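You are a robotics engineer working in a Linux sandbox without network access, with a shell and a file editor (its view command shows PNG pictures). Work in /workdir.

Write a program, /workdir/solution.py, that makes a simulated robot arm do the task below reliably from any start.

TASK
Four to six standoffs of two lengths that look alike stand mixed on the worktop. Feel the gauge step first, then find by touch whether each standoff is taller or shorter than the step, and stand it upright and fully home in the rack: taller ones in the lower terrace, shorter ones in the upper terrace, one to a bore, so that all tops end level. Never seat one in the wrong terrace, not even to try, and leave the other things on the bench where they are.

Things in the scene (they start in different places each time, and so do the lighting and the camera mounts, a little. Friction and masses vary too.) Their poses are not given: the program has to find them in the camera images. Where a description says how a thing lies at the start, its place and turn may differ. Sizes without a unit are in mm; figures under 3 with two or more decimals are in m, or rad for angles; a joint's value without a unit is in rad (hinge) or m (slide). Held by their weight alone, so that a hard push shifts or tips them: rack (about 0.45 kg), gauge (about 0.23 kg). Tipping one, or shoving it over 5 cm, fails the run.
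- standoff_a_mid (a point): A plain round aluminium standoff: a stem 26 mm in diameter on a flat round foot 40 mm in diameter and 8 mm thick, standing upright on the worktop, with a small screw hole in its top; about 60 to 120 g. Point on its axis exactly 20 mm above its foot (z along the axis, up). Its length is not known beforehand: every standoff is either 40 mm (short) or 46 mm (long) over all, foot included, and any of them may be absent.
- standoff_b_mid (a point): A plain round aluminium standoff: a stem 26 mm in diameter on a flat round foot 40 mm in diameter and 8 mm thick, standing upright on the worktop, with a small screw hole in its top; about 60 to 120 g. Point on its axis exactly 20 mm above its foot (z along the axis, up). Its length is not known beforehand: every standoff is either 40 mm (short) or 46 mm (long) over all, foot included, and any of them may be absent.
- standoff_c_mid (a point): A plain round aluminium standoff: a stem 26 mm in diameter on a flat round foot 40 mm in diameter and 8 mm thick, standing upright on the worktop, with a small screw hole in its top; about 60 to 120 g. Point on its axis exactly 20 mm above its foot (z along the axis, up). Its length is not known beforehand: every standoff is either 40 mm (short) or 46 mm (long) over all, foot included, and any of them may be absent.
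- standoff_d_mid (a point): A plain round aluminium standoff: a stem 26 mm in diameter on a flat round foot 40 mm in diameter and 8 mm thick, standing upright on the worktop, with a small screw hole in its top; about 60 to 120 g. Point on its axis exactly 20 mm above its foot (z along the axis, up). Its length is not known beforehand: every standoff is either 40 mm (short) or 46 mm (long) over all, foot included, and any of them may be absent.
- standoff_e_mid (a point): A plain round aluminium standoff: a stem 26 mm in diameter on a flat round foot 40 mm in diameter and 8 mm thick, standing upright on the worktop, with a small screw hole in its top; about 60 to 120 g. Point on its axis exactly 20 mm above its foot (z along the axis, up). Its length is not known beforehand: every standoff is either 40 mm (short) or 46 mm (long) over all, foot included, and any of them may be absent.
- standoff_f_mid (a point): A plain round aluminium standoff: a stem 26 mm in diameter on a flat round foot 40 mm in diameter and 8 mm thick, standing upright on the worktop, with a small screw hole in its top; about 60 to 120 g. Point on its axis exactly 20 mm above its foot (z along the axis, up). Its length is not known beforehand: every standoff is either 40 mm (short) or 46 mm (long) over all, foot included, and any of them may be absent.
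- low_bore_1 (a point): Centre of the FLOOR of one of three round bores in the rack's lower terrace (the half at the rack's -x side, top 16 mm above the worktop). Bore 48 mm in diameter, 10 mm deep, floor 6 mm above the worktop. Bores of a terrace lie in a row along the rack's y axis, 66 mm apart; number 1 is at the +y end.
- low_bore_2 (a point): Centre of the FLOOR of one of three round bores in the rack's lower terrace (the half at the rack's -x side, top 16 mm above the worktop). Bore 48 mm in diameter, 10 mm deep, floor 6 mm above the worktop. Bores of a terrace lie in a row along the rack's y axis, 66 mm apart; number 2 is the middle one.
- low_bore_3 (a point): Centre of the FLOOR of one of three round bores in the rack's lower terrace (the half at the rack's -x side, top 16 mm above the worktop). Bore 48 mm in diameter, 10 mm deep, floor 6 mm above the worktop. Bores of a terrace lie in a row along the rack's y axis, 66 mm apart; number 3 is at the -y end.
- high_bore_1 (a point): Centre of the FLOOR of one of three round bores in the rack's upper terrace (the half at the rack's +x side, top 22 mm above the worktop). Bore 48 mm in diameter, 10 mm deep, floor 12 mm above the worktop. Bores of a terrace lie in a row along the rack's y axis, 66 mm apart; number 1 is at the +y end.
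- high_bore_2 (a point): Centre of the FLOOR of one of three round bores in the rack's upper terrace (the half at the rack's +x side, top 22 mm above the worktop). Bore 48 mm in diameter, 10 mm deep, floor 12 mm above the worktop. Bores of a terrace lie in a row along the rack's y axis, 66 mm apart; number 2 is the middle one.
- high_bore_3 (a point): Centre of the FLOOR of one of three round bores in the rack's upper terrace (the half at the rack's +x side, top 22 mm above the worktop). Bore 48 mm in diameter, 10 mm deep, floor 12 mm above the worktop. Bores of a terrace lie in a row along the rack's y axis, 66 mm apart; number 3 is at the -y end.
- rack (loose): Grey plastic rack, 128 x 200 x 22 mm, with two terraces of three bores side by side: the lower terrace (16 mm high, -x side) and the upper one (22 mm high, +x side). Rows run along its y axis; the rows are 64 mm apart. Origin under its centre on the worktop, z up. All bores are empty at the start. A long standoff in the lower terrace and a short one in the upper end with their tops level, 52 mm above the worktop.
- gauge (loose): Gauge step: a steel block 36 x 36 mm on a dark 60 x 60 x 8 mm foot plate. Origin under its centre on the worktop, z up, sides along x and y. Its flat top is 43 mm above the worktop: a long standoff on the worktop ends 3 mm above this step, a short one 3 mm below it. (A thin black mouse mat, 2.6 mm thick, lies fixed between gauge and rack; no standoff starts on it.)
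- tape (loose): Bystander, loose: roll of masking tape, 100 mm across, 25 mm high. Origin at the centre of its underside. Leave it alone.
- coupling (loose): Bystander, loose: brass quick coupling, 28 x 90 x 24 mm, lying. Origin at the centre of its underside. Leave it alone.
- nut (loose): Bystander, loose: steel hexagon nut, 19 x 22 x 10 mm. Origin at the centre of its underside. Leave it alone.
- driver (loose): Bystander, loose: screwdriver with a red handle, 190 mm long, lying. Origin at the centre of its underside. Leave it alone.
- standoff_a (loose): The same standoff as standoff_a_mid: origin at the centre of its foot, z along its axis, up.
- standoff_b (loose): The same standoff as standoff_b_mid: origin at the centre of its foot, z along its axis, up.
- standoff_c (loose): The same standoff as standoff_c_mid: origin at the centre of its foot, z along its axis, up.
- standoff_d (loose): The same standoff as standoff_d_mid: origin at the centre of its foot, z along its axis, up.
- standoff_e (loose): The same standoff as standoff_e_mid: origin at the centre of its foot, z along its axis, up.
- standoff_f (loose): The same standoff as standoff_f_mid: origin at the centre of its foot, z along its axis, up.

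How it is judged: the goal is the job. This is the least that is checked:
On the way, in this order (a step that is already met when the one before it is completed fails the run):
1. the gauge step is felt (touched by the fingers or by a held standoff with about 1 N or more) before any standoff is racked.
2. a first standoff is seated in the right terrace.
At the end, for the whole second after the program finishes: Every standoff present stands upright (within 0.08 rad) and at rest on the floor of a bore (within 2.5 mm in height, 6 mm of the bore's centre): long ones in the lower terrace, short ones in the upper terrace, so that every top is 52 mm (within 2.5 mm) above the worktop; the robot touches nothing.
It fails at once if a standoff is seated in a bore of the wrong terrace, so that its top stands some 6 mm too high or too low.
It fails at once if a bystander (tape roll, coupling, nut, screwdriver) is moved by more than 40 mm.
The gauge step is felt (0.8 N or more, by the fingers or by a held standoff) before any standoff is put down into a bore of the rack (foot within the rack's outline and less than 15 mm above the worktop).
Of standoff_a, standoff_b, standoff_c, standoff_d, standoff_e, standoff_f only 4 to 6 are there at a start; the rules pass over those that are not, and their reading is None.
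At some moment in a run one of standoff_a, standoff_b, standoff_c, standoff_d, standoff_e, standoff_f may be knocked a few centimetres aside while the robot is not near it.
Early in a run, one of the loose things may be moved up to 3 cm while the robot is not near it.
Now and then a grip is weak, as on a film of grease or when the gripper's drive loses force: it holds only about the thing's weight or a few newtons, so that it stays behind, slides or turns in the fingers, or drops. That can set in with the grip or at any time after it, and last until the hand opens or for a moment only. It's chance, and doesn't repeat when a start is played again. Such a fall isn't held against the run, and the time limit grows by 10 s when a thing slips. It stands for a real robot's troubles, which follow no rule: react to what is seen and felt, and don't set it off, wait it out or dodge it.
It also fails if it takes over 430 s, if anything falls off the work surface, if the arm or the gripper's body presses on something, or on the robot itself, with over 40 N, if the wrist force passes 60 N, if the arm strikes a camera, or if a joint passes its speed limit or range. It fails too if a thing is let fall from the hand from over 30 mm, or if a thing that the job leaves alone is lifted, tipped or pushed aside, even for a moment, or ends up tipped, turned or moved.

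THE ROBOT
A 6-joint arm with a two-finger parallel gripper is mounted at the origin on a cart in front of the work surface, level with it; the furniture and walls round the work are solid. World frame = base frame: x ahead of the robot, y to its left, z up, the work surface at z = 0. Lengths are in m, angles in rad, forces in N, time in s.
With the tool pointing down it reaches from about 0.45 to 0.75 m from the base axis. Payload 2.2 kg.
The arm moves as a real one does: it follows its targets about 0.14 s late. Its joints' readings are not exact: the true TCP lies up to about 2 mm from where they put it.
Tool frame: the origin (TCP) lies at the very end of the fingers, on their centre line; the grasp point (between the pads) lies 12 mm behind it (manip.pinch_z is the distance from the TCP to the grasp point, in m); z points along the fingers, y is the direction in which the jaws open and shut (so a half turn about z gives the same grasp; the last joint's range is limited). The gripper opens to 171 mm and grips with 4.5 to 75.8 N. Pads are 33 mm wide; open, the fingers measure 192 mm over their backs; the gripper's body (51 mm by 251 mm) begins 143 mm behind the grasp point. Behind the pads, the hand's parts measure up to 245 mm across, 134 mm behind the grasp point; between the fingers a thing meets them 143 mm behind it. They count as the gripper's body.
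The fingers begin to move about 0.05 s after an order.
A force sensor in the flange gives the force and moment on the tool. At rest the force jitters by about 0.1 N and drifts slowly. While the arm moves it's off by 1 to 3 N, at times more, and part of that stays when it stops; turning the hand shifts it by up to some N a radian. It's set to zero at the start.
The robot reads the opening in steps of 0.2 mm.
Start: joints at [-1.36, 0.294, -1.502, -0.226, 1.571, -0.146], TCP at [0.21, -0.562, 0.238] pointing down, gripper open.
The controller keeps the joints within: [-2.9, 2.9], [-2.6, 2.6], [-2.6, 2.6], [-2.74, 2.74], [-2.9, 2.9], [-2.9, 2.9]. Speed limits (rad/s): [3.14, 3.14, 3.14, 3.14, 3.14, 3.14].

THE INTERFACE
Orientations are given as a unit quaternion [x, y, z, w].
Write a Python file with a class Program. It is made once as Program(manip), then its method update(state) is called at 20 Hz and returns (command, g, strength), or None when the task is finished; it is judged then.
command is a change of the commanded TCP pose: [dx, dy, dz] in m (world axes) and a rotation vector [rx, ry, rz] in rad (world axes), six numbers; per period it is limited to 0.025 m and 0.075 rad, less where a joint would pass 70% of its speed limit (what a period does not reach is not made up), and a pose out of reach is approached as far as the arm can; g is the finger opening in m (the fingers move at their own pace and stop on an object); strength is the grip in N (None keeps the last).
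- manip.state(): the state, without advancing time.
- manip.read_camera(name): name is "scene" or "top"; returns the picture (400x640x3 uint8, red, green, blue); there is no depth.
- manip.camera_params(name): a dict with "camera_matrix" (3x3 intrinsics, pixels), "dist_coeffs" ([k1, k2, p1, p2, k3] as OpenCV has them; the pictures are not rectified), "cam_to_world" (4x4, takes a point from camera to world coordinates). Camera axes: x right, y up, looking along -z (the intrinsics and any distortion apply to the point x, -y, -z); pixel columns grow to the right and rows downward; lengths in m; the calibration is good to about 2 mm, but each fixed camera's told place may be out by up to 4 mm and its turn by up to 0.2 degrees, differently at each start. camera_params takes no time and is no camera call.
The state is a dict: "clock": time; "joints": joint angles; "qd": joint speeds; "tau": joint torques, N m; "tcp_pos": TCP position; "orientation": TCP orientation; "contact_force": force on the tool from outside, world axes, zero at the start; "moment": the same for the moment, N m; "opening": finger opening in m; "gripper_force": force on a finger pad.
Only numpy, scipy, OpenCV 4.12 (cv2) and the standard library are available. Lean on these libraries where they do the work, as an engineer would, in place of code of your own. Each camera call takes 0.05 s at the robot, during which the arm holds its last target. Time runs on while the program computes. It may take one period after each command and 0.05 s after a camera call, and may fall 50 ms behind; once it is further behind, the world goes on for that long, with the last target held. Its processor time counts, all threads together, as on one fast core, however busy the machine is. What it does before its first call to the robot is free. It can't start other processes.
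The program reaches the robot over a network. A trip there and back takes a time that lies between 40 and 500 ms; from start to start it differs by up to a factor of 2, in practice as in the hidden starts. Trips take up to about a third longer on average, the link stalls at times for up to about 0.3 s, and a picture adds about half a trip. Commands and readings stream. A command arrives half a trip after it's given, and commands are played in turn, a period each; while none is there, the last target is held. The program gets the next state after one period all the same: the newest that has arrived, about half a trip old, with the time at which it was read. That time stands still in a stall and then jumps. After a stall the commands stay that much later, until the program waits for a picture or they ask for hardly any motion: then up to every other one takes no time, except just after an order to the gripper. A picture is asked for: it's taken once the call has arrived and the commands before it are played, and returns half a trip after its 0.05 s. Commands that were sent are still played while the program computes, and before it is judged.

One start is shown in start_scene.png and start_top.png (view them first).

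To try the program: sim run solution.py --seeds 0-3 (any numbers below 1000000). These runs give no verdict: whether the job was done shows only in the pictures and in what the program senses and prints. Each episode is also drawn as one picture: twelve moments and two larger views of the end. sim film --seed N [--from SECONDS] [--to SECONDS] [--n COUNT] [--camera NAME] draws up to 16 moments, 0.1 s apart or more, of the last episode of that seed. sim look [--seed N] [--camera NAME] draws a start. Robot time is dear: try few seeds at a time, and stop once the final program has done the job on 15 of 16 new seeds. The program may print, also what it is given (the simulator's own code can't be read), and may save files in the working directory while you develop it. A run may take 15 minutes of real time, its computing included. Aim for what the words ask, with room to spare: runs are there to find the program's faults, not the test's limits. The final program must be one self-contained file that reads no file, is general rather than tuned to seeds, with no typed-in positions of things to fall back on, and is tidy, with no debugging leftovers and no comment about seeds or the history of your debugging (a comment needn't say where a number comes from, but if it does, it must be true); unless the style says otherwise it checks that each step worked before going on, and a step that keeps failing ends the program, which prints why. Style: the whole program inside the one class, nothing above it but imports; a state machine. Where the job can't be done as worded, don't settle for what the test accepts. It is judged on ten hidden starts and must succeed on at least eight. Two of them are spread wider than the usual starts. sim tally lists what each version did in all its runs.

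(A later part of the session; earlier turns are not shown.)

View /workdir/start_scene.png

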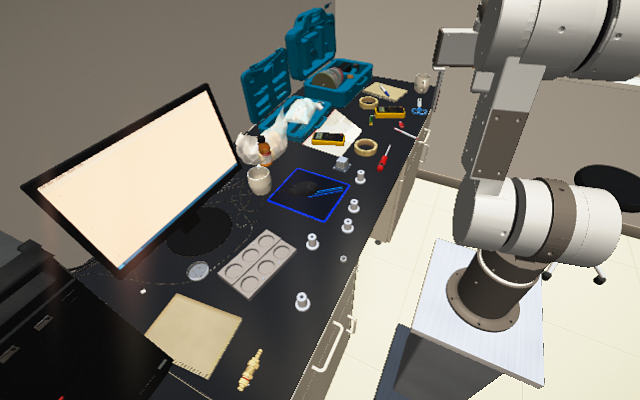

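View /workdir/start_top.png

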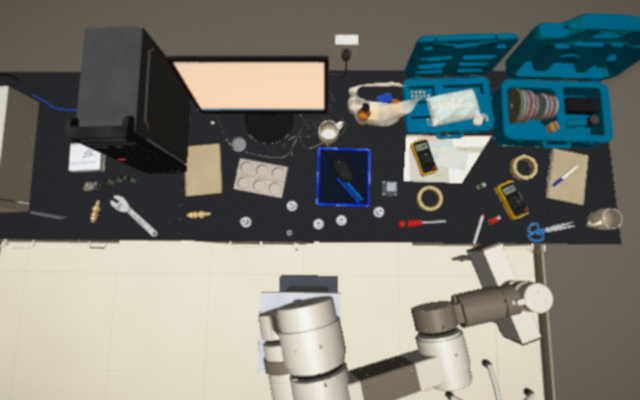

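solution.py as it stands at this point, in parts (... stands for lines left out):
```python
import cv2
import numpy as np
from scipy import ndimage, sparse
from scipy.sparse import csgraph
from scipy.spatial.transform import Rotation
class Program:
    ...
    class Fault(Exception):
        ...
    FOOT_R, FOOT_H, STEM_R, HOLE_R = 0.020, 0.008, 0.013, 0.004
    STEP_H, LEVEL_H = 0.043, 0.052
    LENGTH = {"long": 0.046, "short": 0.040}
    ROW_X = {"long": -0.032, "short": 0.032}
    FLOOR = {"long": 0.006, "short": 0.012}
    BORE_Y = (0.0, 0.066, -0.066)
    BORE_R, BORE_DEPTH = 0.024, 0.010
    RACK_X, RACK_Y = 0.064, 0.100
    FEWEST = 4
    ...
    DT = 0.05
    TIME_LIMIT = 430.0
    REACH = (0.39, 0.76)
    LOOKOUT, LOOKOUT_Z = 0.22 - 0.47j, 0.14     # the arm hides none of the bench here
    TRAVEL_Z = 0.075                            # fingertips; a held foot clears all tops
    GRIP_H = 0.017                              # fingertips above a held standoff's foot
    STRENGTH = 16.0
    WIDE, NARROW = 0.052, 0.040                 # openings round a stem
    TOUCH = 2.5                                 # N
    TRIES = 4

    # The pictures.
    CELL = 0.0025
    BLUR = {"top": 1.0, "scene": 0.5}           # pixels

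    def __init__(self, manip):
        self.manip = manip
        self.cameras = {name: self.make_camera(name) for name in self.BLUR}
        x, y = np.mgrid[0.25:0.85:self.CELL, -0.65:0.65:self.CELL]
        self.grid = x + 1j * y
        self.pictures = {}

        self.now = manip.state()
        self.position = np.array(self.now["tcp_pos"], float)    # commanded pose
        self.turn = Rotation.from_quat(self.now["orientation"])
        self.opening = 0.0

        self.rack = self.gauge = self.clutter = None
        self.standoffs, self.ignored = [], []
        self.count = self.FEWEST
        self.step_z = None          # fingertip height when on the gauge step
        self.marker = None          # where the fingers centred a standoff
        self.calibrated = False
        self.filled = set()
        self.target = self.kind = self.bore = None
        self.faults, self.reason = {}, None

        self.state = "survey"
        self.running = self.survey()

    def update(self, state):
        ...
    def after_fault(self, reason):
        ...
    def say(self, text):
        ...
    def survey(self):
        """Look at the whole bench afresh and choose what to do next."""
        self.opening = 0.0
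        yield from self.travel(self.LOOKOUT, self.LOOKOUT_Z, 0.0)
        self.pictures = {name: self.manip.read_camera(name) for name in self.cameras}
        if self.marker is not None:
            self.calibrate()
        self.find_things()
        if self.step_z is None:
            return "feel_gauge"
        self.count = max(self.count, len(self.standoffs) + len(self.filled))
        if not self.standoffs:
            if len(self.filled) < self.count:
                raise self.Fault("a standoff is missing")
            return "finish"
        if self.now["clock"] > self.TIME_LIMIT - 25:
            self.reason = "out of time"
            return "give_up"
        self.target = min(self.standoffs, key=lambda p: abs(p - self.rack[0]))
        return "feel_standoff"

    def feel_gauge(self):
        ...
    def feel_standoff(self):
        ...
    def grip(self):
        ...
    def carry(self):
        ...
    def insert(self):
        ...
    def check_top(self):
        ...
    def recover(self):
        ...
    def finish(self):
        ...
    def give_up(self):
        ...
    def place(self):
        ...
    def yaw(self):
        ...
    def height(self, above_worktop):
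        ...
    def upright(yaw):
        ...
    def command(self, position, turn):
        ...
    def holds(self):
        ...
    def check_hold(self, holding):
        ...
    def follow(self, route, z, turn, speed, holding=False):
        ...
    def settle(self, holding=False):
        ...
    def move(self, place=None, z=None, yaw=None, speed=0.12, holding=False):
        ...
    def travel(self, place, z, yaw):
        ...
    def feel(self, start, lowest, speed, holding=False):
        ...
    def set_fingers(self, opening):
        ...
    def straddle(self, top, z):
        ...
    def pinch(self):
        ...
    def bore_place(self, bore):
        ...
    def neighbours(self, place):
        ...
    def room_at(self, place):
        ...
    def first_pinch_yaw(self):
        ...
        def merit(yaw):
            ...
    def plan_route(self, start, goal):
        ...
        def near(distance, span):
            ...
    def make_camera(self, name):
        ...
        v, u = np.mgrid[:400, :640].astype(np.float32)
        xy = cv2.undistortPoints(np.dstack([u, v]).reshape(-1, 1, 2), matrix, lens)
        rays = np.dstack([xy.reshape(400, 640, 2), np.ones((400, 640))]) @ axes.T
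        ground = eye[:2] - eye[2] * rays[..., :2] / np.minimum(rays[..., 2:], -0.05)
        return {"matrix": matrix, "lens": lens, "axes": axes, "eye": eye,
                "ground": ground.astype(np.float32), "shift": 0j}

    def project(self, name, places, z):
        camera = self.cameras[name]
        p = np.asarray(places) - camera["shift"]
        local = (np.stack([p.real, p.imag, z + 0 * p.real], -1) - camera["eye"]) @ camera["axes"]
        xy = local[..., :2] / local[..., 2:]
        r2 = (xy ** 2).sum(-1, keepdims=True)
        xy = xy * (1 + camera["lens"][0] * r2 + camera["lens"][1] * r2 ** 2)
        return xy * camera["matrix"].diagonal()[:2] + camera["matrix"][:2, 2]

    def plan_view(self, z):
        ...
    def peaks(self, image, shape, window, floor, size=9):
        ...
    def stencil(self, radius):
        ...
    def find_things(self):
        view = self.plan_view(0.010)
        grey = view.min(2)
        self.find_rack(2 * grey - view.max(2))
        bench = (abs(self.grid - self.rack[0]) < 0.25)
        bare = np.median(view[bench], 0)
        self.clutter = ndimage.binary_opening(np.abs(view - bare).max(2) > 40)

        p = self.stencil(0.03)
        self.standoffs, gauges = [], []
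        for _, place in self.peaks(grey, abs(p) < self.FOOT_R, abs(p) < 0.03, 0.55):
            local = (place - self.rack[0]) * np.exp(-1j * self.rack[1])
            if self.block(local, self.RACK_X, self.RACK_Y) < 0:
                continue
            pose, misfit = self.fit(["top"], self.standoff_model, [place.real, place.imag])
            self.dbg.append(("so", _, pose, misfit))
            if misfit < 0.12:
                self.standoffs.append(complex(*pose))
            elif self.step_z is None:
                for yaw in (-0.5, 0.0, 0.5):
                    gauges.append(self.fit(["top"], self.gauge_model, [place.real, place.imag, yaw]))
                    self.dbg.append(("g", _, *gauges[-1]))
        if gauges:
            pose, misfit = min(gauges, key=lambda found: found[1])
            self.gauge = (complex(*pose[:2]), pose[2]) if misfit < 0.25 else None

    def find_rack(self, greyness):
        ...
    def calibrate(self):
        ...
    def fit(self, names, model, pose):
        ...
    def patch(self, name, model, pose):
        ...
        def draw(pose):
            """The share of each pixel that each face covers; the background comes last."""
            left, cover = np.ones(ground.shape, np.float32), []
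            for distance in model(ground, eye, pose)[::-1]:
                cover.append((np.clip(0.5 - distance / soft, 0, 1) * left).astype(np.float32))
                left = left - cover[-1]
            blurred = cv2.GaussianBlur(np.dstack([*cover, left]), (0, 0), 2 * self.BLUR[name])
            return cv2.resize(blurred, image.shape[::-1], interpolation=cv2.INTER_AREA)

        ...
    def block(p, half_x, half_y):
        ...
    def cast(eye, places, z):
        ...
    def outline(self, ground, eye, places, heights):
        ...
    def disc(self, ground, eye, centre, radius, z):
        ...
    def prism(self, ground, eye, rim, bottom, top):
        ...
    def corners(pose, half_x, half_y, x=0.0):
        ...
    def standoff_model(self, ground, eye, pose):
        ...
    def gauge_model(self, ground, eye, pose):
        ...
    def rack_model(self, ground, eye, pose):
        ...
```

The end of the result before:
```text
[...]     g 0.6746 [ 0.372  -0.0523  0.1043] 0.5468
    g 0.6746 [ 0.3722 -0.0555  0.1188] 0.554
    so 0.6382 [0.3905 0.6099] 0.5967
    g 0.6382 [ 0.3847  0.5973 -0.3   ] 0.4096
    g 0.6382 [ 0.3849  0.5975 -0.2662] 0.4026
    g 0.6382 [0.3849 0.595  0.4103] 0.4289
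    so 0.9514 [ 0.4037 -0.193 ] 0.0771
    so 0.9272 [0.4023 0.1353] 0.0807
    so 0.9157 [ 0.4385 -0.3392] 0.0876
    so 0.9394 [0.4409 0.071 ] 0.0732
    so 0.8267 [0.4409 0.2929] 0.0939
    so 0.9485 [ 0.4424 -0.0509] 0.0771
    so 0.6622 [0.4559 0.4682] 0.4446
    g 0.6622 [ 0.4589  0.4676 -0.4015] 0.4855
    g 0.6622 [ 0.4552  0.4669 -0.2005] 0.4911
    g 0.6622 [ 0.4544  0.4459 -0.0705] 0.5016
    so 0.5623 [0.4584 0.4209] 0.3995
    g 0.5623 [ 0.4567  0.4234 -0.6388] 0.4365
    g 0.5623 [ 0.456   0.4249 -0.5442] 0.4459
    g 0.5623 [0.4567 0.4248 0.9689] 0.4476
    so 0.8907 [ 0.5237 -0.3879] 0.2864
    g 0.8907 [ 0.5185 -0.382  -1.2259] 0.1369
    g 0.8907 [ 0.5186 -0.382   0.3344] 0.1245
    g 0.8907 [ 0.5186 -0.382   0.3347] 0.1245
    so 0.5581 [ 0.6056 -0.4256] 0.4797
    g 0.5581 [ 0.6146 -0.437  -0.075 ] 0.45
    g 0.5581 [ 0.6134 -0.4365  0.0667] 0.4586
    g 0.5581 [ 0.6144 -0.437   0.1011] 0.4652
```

```bash
cd /workdir; python3 - <<'E'
import re
s=open('solution.py').read()
s=re.sub(r'\n *self\.dbg\.append.*','',s)
s=s.replace('''            pose, misfit = self.fit(["top"], self.standoff_model, [place.real, place.imag])
            if misfit < 0.12:
''','''            pose, misfit = self.fit(["top"], self.standoff_model, [place.real, place.imag])
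            foot = grey[(abs(abs(self.grid - complex(*pose)) - 0.015) < 0.002)]
            if misfit < 0.15 and foot.mean() > bare.min() + 85:
''')
s=s.replace('abs(p) < 0.03, 0.55)','abs(p) < 0.03, 0.7)')
s=s.replace('''    BLUR = {"top": 1.0, "scene": 0.5}           # pixels
''','''    BLUR = 1.0                                  # pixels; the scene picture is softened to match
''')
s=s.replace('for name in self.BLUR}','for name in ("top", "scene")}').replace('2 * self.BLUR[name]','2 * self.BLUR')
s=s.replace('''        self.pictures = {name: self.manip.read_camera(name) for name in self.cameras}
''','''        self.take_pictures()
''')
s=s.replace('''    def project(self''','''    def take_pictures(self):
        self.pictures = {name: self.manip.read_camera(name) for name in self.cameras}
        self.pictures["scene"] = cv2.GaussianBlur(self.pictures["scene"], (0, 0), 0.85 * self.BLUR)

    def project(self''')
open('solution.py','w').write(s)
E
cat > harness.py <<'E'

import pickle as _pk, time as _tm
_Base = Program
class Program(_Base):
    def __init__(s, m):
        super().__init__(m); s.log=[]; s.pics=[]; s.name='data/r_%d.pkl'%(_tm.time()*1000); print(s.name)
    def take_pictures(s):
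        super().take_pictures(); s.pics.append((s.now['clock'],dict(s.pictures),{n:c['shift'] for n,c in s.cameras.items()},set(s.filled)))
    def update(s, st):
        out = super().update(st)
        s.log.append(dict(st,cmd=s.position.copy(),state=s.state,g=s.opening))
        if out is None:
            _pk.dump(dict(log=s.log,pics=s.pics,rack=s.rack,params={n:s.manip.camera_params(n) for n in s.cameras}),open(s.name,'wb'))
        return out
E
cat > dev.sh <<'E'
#!/bin/bash
cat solution.py harness.py $2 > dev.py; sim run dev.py --seeds $1
E
chmod +x dev.sh; time ./dev.sh 0
```

```text
seed 0: ran (240.17 s, 1.64 s of it while the program computed)
  peaks (forces smoothed over 0.04 s; joint_speed as a share of its limit): {'wrist_N': 16.3, 'joint_speed': 0.56}
  printed:
    data/r_1799222993569.pkl
      10.4 s  gauge step felt at 43.2 mm
      21.4 s  top -3.0 mm from the step: short
      34.3 s  cameras shifted by -4.0, -0.1 mm
      42.8 s  top -3.0 mm from the step: short
      59.7 s  insert 2.431362377475547
      64.9 s  seated, top -0.0 mm from level
      75.3 s  top +2.9 mm from the step: long
      96.7 s  insert 0.08033548387195374
     102.1 s  seated, top -0.1 mm from level
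     114.3 s  top -3.0 mm from the step: short
     130.0 s  insert 0.006720831428549262
     135.1 s  seated, top -0.0 mm from level
     145.4 s  top +2.9 mm from the step: long
     160.5 s  insert 3.2209002786200145
     165.9 s  seated, top -0.0 mm from level
     177.0 s  top -3.0 mm from the step: short
     193.5 s  insert -0.041933412647250645
     198.8 s  seated, top -0.0 mm from level
     208.9 s  top +3.0 mm from the step: long
     228.6 s  insert 0.06215759330748666
     233.8 s  seated, top -0.1 mm from level
     238.6 s  done: 6 standoffs seated
seed 0 drawn, picture: /workdir/pics/film_14_0.png
1 run

real	2m34.270s
user	0m0.025s
sys	0m0.013s
```

View /workdir/pics/film_14_0.png

```bash
cd /workdir; cat > lg.py <<'E'
import pickle,numpy as np,sys
np.set_printoptions(suppress=True,linewidth=200)
d=pickle.load(open(sys.argv[1],'rb')); a,b,k=float(sys.argv[2]),float(sys.argv[3]),int(sys.argv[4])
for l in [l for l in d['log'] if a<=l['clock']<=b][::k]:
    print('%.2f'%l['clock'],l['state'],(l['cmd']*1e3).round(1),(l['tcp_pos']*1e3).round(1),l['contact_force'].round(1),l['moment'].round(2),l['g'],round(l['opening']*1e3,1),round(l['gripper_force'],1))
E
python3 lg.py data/r_1799222993569.pkl 41 65 4
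```

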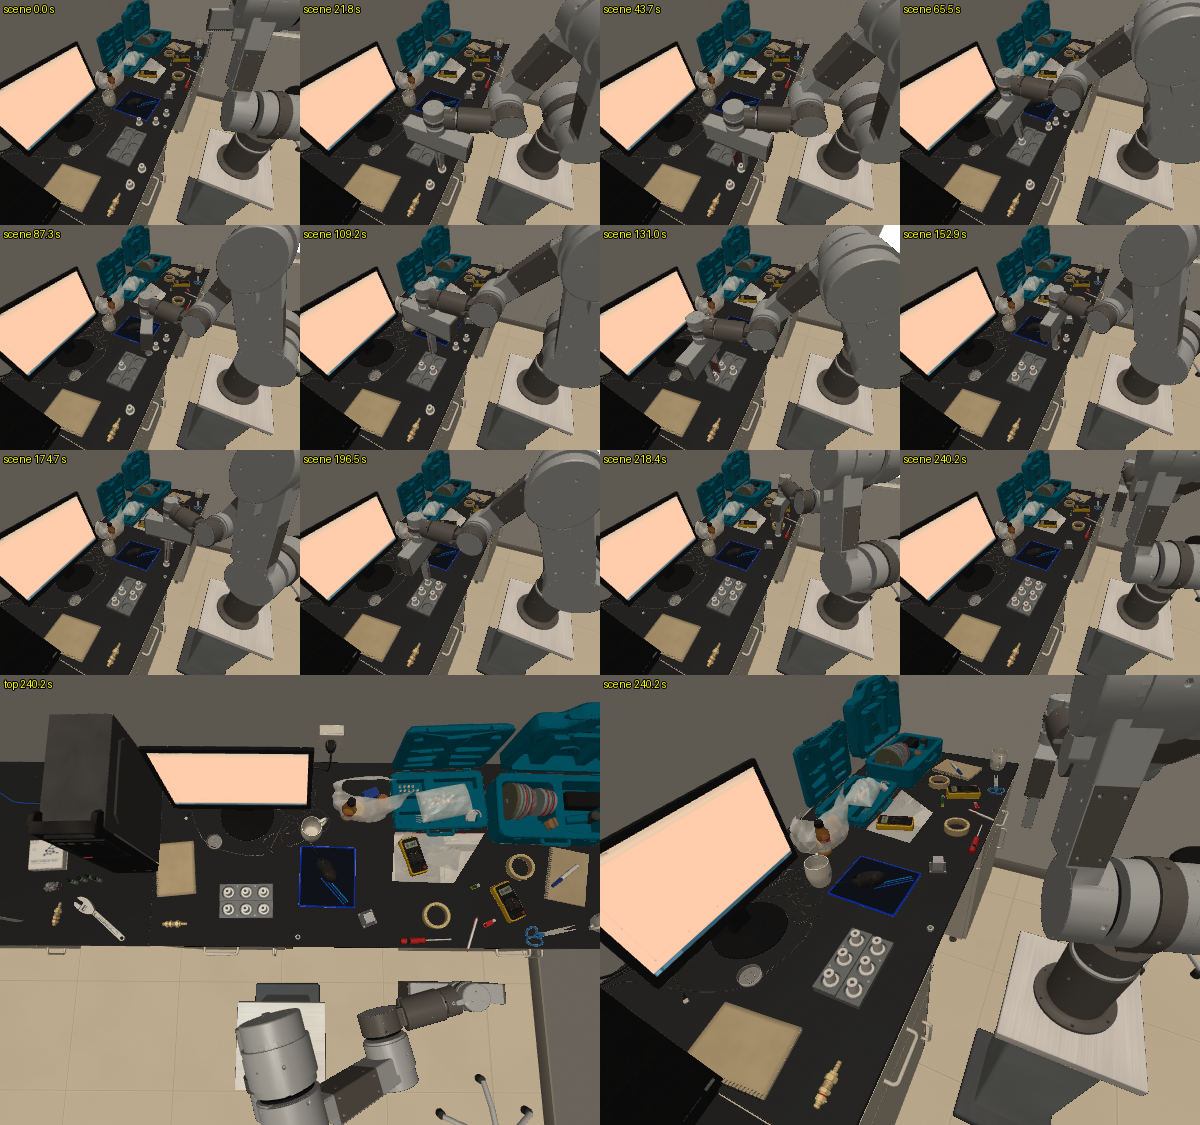

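```text
41.01 feel_standoff [401.2 222.8  45. ] [401.3 222.8  47.2] [ -4.8 -10.3   0.5] [-0.32  0.18  0.1 ] 0.0 0.5 0.0
41.23 feel_standoff [401.2 222.8  44. ] [401.2 222.8  46.1] [ -4.2 -10.7   0.1] [-0.33  0.17  0.1 ] 0.0 0.5 0.0
41.44 feel_standoff [401.2 222.8  43. ] [401.2 222.8  45. ] [ -4.1 -10.3   0.2] [-0.33  0.17  0.1 ] 0.0 0.5 0.0
41.64 feel_standoff [401.2 222.8  42. ] [401.2 222.8  44. ] [ -4.4 -10.5   0.2] [-0.32  0.17  0.1 ] 0.0 0.5 0.0
41.83 feel_standoff [401.2 222.8  41. ] [401.3 222.8  43.1] [ -4.4 -10.6   0.2] [-0.33  0.18  0.1 ] 0.0 0.5 0.0
42.04 feel_standoff [401.2 222.8  40. ] [401.2 222.8  42. ] [ -4.2 -10.8  -0. ] [-0.33  0.17  0.1 ] 0.0 0.5 0.0
42.19 feel_standoff [401.2 222.8  39. ] [401.2 222.8  41.3] [ -3.9 -10.8  -0.1] [-0.34  0.16  0.11] 0.0 0.5 0.0
42.42 feel_standoff [401.2 222.8  38. ] [401.3 222.8  40.2] [ -5.5 -11.3   2.4] [-0.41  0.45  0.11] 0.0 0.5 1.5
42.64 feel_standoff [401.2 222.8  40.2] [402.5 223.3  40.2] [ -5.8 -11.5   8. ] [-0.45  0.64  0.11] 0.0 0.5 4.0
42.84 grip [401.2 222.8  41.6] [403.5 223.6  40.2] [ -6.5 -11.2  12.7] [-0.52  0.89  0.1 ] 0.0 0.5 6.1
42.99 grip [401.2 222.8  45.2] [402.8 223.3  40.2] [ -3.1 -10.    5.4] [-0.23 -0.11  0.1 ] 0.0 0.5 2.6
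43.23 grip [401.2 222.8  45.2] [399.9 222.3  40.3] [ -4.1 -10.6   0. ] [-0.34  0.17  0.11] 0.052 0.5 0.0
43.39 grip [401.2 222.8  45.2] [400.9 222.7  44.4] [ -4.3 -10.4  -0.2] [-0.32  0.15  0.11] 0.052 1.3 0.0
43.64 grip [401.2 222.8  45.2] [400.9 222.7  45. ] [ -4.6 -10.7  -0.1] [-0.33  0.17  0.11] 0.052 29.9 0.0
43.83 grip [401.2 222.8  45.1] [401.1 222.8  45.1] [ -4.7 -10.6  -0.2] [-0.33  0.18  0.11] 0.052 50.1 0.0
44.03 grip [401.2 222.8  38.4] [401.2 222.8  45.2] [ -4.8 -11.   -0.2] [-0.34  0.18  0.11] 0.052 51.9 0.0
44.24 grip [401.2 222.8  37.2] [401.2 222.8  45.2] [ -4.8 -11.   -0.2] [-0.35  0.2   0.11] 0.052 51.9 0.0
44.44 grip [401.2 222.8  37.2] [402.1 223.1  40.5] [-4.3 -9.6 -0.3] [-0.34  0.15  0.11] 0.052 51.9 0.0
44.62 grip [401.2 222.8  37.1] [401.  222.7  37. ] [ -4.4 -10.8   0.4] [-0.33  0.18  0.11] 0.052 51.9 0.0
44.83 grip [401.2 222.8  27.2] [401.4 222.8  37.3] [ -4.7 -10.5   0.2] [-0.33  0.18  0.11] 0.052 51.9 0.0
45.04 grip [401.2 222.8  17.4] [401.9 223.1  37.3] [ -4.4 -10.8   0.6] [-0.34  0.18  0.11] 0.052 51.9 0.0
45.23 grip [401.2 222.8  17.2] [401.7 222.9  28.9] [ -4.7 -11.2   0.4] [-0.35  0.17  0.11] 0.052 51.9 0.0
45.44 grip [401.2 222.8  17.2] [400.  222.4  17.1] [ -4.4 -11.   -0.9] [-0.35  0.18  0.1 ] 0.052 51.9 0.0
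45.56 grip [401.2 222.8  17.2] [401.  222.7  17.1] [ -4.6 -11.2   0.3] [-0.34  0.17  0.11] 0.0 51.9 0.0
45.84 grip [401.2 222.8  17.2] [401.4 222.9  17.4] [ -4.9 -10.7   0.2] [-0.33  0.19  0.11] 0.0 51.9 0.0
46.04 grip [401.2 222.8  17.2] [401.3 222.8  17.3] [ -4.5 -10.7  -0. ] [-0.33  0.18  0.11] 0.0 35.2 0.0
46.24 grip [401.2 222.8  17.2] [401.3 222.8  17.3] [ -4.5 -10.8  -0.2] [-0.34  0.16  0.12] 0.0 25.6 16.0
46.39 grip [401.2 222.8  17.2] [401.3 222.8  17.3] [ -4.7 -10.7  -0.1] [-0.34  0.17  0.11] 0.04 25.6 16.0
46.64 grip [401.2 222.8  17.2] [401.3 222.8  17.3] [ -4.5 -10.8   0.1] [-0.33  0.18  0.12] 0.04 33.4 0.0
46.83 grip [401.2 222.8  17.2] [401.3 222.8  17.3] [ -4.6 -10.7   0.1] [-0.34  0.18  0.11] 0.04 39.9 0.0
47.04 grip [401.2 222.8  17.2] [401.3 222.8  17.3] [ -4.4 -10.7   0. ] [-0.33  0.17  0.11] 0.04 40.1 0.0
47.24 grip [401.2 222.8  17.2] [401.2 222.8  17.3] [ -4.7 -10.5  -0.4] [-0.32  0.19  0.11] 0.04 40.1 0.0
47.44 grip [401.2 222.8  17.2] [401.2 222.8  17.3] [-5.3 -9.8  0.4] [-0.31  0.22  0.11] 0.04 40.1 0.0
47.63 grip [401.2 222.8  17.2] [401.2 222.8  17.3] [-6.8 -8.9 -0.4] [-0.28  0.24  0.1 ] 0.04 40.1 0.0
47.83 grip [401.2 222.8  17.2] [401.2 222.8  17.3] [-6.7 -6.8  0.2] [-0.21  0.26  0.1 ] 0.04 40.1 0.0
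48.04 grip [401.2 222.8  17.2] [401.2 222.8  17.3] [-6.9 -6.1  0.4] [-0.18  0.26  0.08] 0.04 40.1 0.0
48.23 grip [401.2 222.8  17.2] [401.2 222.8  17.3] [-7.5 -5.5 -0.3] [-0.14  0.29  0.08] 0.04 40.1 0.0
48.42 grip [401.2 222.8  17.2] [401.2 222.8  17.3] [-6.6 -3.9 -0.2] [-0.11  0.26  0.06] 0.04 40.1 0.0
48.62 grip [401.2 222.8  17.2] [401.2 222.8  17.3] [-6.6 -3.4 -0.2] [-0.06  0.25  0.05] 0.04 40.1 0.0
48.83 grip [401.2 222.8  17.2] [401.2 222.8  17.3] [-6.4 -2.3  0.4] [-0.04  0.24  0.05] 0.04 40.1 0.0
49.02 grip [401.2 222.8  17.2] [401.2 222.8  17.3] [-6.3 -2.1  0.2] [-0.04  0.23  0.05] 0.0 40.1 0.0
49.23 grip [401.2 222.8  17.2] [401.2 222.8  17.3] [-6.2 -2.   0.3] [-0.03  0.23  0.05] 0.0 33.9 0.0
49.42 carry [401.2 222.8  17.3] [401.2 222.8  17.2] [-6.2 -2.3  0.5] [-0.03  0.23  0.05] 0.0 25.6 16.0
49.64 carry [401.2 222.8  23.2] [401.2 222.8  17.2] [-6.1 -2.3  0.1] [0.02 0.22 0.04] 0.0 25.9 5.2
49.83 carry [401.2 222.8  35.4] [401.2 222.8  17.3] [-5.7 -2.2  0.2] [0.02 0.18 0.05] 0.0 25.9 5.0
50.04 carry [401.2 222.8  47.7] [400.  222.4  22.3] [-6.  -2.1 -1.8] [-0.06  0.24  0.05] 0.0 25.6 16.0
50.23 carry [401.2 222.8  60. ] [401.2 222.8  34.5] [-6.4 -1.9 -0.6] [-0.03  0.24  0.05] 0.0 25.6 16.0
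50.44 carry [401.2 222.8  71.6] [400.9 222.7  46.1] [-6.4 -2.4 -1.5] [-0.06  0.26  0.05] 0.0 25.6 16.0
50.63 carry [401.2 222.8  75. ] [401.2 222.8  57.9] [-7.1 -2.5 -1. ] [-0.06  0.25  0.05] 0.0 25.6 16.0
50.73 carry [401.2 222.8  75. ] [401.1 222.8  64. ] [-6.4 -2.3 -0.9] [-0.06  0.25  0.05] 0.0 25.6 16.0
51.02 carry [401.2 222.8  75. ] [401.5 222.9  74.8] [-6.4 -2.8 -0.8] [-0.07  0.25  0.05] 0.0 25.6 16.0
51.23 carry [403.3 224.6  75. ] [400.9 222.7  74.5] [-6.7 -2.5 -1.1] [-0.06  0.25  0.05] 0.0 25.6 16.0
51.39 carry [415.4 235.1  75. ] [401.  222.7  74.7] [-6.4 -2.4 -1.2] [-0.06  0.25  0.05] 0.0 25.6 16.0
51.62 carry [438.8 252.8  75. ] [403.6 224.3  75.7] [-6.8 -3.1 -0.3] [-0.1   0.29  0.05] 0.0 25.6 16.0
51.81 carry [463.7 272.9  75. ] [412.7 232.4  75.2] [-6.7 -3.4 -0.8] [-0.1   0.3   0.05] 0.0 25.6 16.0
52.02 carry [491.5 288.1  75. ] [435.6 250.2  74.7] [-6.9 -2.9 -1.1] [-0.09  0.26  0.05] 0.0 25.6 16.0
52.23 carry [523.4 290.   75. ] [461.1 270.7  74. ] [-7.3 -1.7 -0.8] [-0.04  0.28  0.05] 0.0 25.6 16.0
52.43 carry [555.5 289.9  75. ] [488.1 286.4  73.4] [-7.2 -2.6 -0.1] [-0.01  0.26  0.05] 0.0 25.6 16.0
52.64 carry [587.2 286.5  75. ] [520.3 290.3  72.7] [-6.2 -2.9 -0.7] [-0.05  0.24  0.04] 0.0 25.6 16.0
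52.85 carry [615.3 271.6  75. ] [553.5 290.3  72.1] [-6.1 -2.1 -0.2] [-0.03  0.25  0.06] 0.0 25.6 16.0
53.02 carry [635.3 247.   75. ] [580.9 287.6  71.5] [-6.7 -2.3 -0.9] [-0.    0.23  0.05] 0.0 25.6 16.0
53.23 carry [639.9 215.6  75. ] [609.4 274.3  70.8] [-5.6 -2.2 -0.9] [0.01 0.2  0.06] 0.0 25.6 16.0
53.42 carry [639.6 183.5  75. ] [630.6 250.8  70.9] [-6.2 -1.2 -0.6] [0.02 0.18 0.06] 0.0 25.6 16.0
53.64 carry [629.3 153.9  75. ] [638.9 217.   73.5] [-6.2 -2.1 -1. ] [-0.09  0.22  0.05] 0.0 25.6 16.0
53.82 carry [601.1 140.7  75. ] [639.6 190.4  75.1] [-6.6 -2.4 -0.8] [-0.04  0.21  0.06] 0.0 25.6 16.0
54.04 carry [571.8 139.7  75. ] [630.3 156.2  75.1] [-5.7 -2.8 -0. ] [-0.12  0.13  0.05] 0.0 25.6 16.0
54.24 carry [555.8 138.6  75. ] [604.3 141.3  75.8] [-6.1 -2.9  0.1] [-0.11  0.22  0.05] 0.0 25.6 16.0
54.43 carry [553.1 138.2  75. ] [576.6 139.   76.4] [-6.1 -2.4 -0.7] [-0.07  0.27  0.04] 0.0 25.6 16.0
54.60 carry [553.1 138.2  75. ] [560.7 138.2  76.7] [-6.8 -3.  -0.9] [-0.06  0.32  0.05] 0.0 25.6 16.0
54.83 carry [553.1 138.2  75. ] [554.1 137.9  75.7] [-6.3 -2.6 -0.6] [-0.05  0.25  0.05] 0.0 25.6 16.0
55.02 insert [553.1 138.2  74.7] [553.5 138.1  75.2] [-6.6 -2.4 -0.7] [-0.04  0.24  0.05] 0.0 25.6 16.0
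55.23 insert [553.1 138.2  57.7] [553.2 138.2  75. ] [-6.3 -2.3 -1. ] [-0.05  0.24  0.05] 0.0 25.6 16.0
55.44 insert [553.1 138.2  55.2] [554.4 138.4  75. ] [-6.2 -2.5  0.4] [-0.05  0.24  0.05] 0.0 25.6 16.0
55.63 insert [553.1 138.2  55.2] [551.6 138.1  57.6] [-6.8 -3.1 -2.3] [-0.06  0.27  0.05] 0.0 25.6 16.0
55.84 insert [553.1 138.2  55.2] [553.  138.3  55.1] [-6.  -2.3 -0.2] [-0.04  0.18  0.05] 0.0 25.6 16.0
56.02 insert [553.1 138.2  54.4] [552.9 138.2  55. ] [-6.2 -2.8 -0.6] [-0.06  0.22  0.05] 0.0 25.6 16.0
56.24 insert [553.1 138.2  52.8] [552.8 138.2  55. ] [-6.7 -2.9 -1.2] [-0.06  0.25  0.06] 0.0 25.6 16.0
56.44 insert [553.1 138.2  51.2] [553.7 138.3  55.5] [-6.4 -2.6 -0.6] [-0.06  0.22  0.05] 0.0 25.6 16.0
56.63 insert [553.1 138.2  49.6] [553.8 138.3  53.7] [-6.6 -2.4 -0.4] [-0.05  0.25  0.06] 0.0 25.6 16.0
56.84 insert [553.1 138.2  48. ] [553.3 138.3  51.5] [-6.7 -3.  -0.4] [-0.05  0.25  0.05] 0.0 25.6 16.0
57.03 insert [553.1 138.2  46.4] [553.2 138.2  49.8] [-7.1 -2.4  0.1] [-0.05  0.25  0.05] 0.0 25.6 16.0
57.23 insert [553.1 138.2  44.8] [553.1 138.2  48.2] [-6.4 -2.5  0. ] [-0.04  0.24  0.05] 0.0 25.6 16.0
57.42 insert [553.1 138.2  43.2] [553.1 138.2  46.7] [-6.4 -2.3 -0.1] [-0.04  0.24  0.05] 0.0 25.6 16.0
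57.64 insert [553.1 138.2  41.6] [553.1 138.2  44.9] [-6.3 -2.7 -0.3] [-0.06  0.24  0.05] 0.0 25.6 16.0
57.83 insert [553.1 138.2  40. ] [553.1 138.2  43.3] [-6.4 -2.5 -0.3] [-0.05  0.24  0.05] 0.0 25.6 16.0
58.05 insert [553.1 138.2  38.4] [553.1 138.2  41.6] [-6.2 -2.3 -0.2] [-0.03  0.24  0.05] 0.0 25.6 16.0
58.22 insert [553.1 138.2  36.8] [553.1 138.2  40.3] [-6.7 -2.6 -0.1] [-0.05  0.24  0.06] 0.0 25.6 16.0
58.45 insert [553.1 138.2  35.2] [553.1 138.2  38.4] [-6.3 -2.5 -0.3] [-0.05  0.23  0.05] 0.0 25.6 16.0
58.64 insert [553.1 138.2  33.6] [553.1 138.2  37. ] [-6.3 -2.4 -0.6] [-0.05  0.24  0.06] 0.0 25.6 16.0
58.83 insert [553.1 138.2  32. ] [553.1 138.2  35.5] [-6.3 -1.8 -0.5] [-0.04  0.24  0.05] 0.0 25.6 16.0
59.02 insert [553.1 138.2  30.4] [553.1 138.2  33.9] [-6.6 -2.5 -0.2] [-0.04  0.24  0.06] 0.0 25.6 16.0
59.23 insert [553.1 138.2  28.8] [553.1 138.2  32.3] [-6.4 -2.6 -0.6] [-0.05  0.24  0.05] 0.0 25.6 16.0
59.42 insert [553.1 138.2  28.8] [554.  138.3  31.7] [-7.  -2.8  3.5] [-0.05  0.46  0.06] 0.0 25.6 16.0
59.59 insert [553.1 138.2  32.2] [555.3 138.4  31.6] [-8.1 -2.9  9.8] [-0.02  0.72  0.06] 0.0 25.6 16.0
59.82 insert [553.1 138.2  32.2] [556.4 138.6  31.6] [-9.2 -2.7 13.5] [-0.05  1.04  0.06] 0.04 25.6 16.0
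60.04 insert [553.1 138.2  32.2] [553.1 138.2  31.3] [-6.  -2.2 -0.5] [-0.03  0.24  0.05] 0.04 29.1 0.0
60.24 check_top [553.1 138.2  33.8] [552.7 138.1  31.5] [-6.2 -2.3 -0.2] [-0.05  0.24  0.05] 0.04 39.7 0.0
60.42 check_top [553.1 138.2  55.7] [552.8 138.1  31.8] [-6.5 -2.4 -0.2] [-0.05  0.23  0.05] 0.04 39.9 0.0
60.64 check_top [553.1 138.2  66.2] [551.6 138.   32.6] [-6.1 -2.9 -1. ] [-0.07  0.23  0.05] 0.04 40.1 0.0
60.83 check_top [553.1 138.2  66.2] [552.6 138.1  50.1] [-5.7 -2.7  0.6] [-0.07  0.22  0.05] 0.04 40.1 0.0
61.03 check_top [553.1 138.2  66.2] [554.5 138.3  67.1] [-5.7 -2.6  0.4] [-0.05  0.21  0.05] 0.04 40.1 0.0
61.23 check_top [553.1 138.2  66.2] [552.8 138.1  66. ] [-5.9 -2.7  0.2] [-0.06  0.21  0.05] 0.0 40.1 0.0
61.44 check_top [553.1 138.2  66.2] [552.9 138.1  66. ] [-6.  -2.5 -0. ] [-0.06  0.23  0.05] 0.0 40.1 0.0
61.62 check_top [553.1 138.2  66.2] [553.  138.1  66.1] [-6.2 -2.5 -0.2] [-0.05  0.24  0.06] 0.0 33.1 0.0
61.83 check_top [553.1 138.2  66.2] [553.  138.2  66.1] [-6.3 -2.3 -0.5] [-0.06  0.24  0.05] 0.0 7.3 0.0
62.03 check_top [553.1 138.2  63.7] [553.  138.2  66.1] [-6.2 -2.3 -0.2] [-0.05  0.23  0.05] 0.0 0.5 0.0
62.24 check_top [553.1 138.2  61.2] [553.  138.2  66.1] [-6.4 -2.2 -0.3] [-0.05  0.23  0.05] 0.0 0.5 0.0
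62.44 check_top [553.1 138.2  61.2] [554.2 138.3  65.6] [-5.9 -2.3  0.6] [-0.05  0.22  0.06] 0.0 0.5 0.0
62.64 check_top [553.1 138.2  60.9] [552.8 138.1  61.1] [-6.4 -2.6 -0. ] [-0.06  0.25  0.05] 0.0 0.5 0.0
62.81 check_top [553.1 138.2  59.7] [553.3 138.2  61.4] [-6.3 -2.5 -0.5] [-0.06  0.24  0.05] 0.0 0.5 0.0
63.03 check_top [553.1 138.2  58.5] [553.4 138.2  61.2] [-6.6 -2.5  0.3] [-0.05  0.24  0.05] 0.0 0.5 0.0
63.23 check_top [553.1 138.2  57.3] [553.1 138.2  59.7] [-6.3 -2.6  0.2] [-0.04  0.24  0.05] 0.0 0.5 0.0
63.43 check_top [553.1 138.2  56.1] [553.1 138.2  58.7] [-6.4 -2.4  0.5] [-0.04  0.23  0.05] 0.0 0.5 0.0
63.65 check_top [553.1 138.2  54.9] [553.1 138.2  57.4] [-6.3 -2.9  0.2] [-0.06  0.23  0.05] 0.0 0.5 0.0
63.82 check_top [553.1 138.2  53.7] [553.1 138.2  56.5] [-6.3 -2.7  0.1] [-0.07  0.23  0.05] 0.0 0.5 0.0
64.03 check_top [553.1 138.2  52.5] [553.1 138.2  55.2] [-6.1 -2.5  0.2] [-0.05  0.22  0.04] 0.0 0.5 0.0
64.22 check_top [553.1 138.2  51.3] [553.1 138.2  54. ] [-6.5 -2.8  0.4] [-0.06  0.25  0.05] 0.0 0.5 0.0
64.43 check_top [553.1 138.2  50.1] [553.1 138.2  52.8] [-6.3 -2.8  1.3] [-0.07  0.23  0.05] 0.0 0.5 0.0
64.62 check_top [553.1 138.2  50.1] [553.7 138.3  52.2] [-7.1 -2.6  2.9] [-0.06  0.42  0.05] 0.0 0.5 1.2
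64.84 check_top [553.1 138.2  52.7] [555.  138.4  52.2] [-8.5 -2.6  9.2] [-0.06  0.81  0.06] 0.0 0.5 4.6
```

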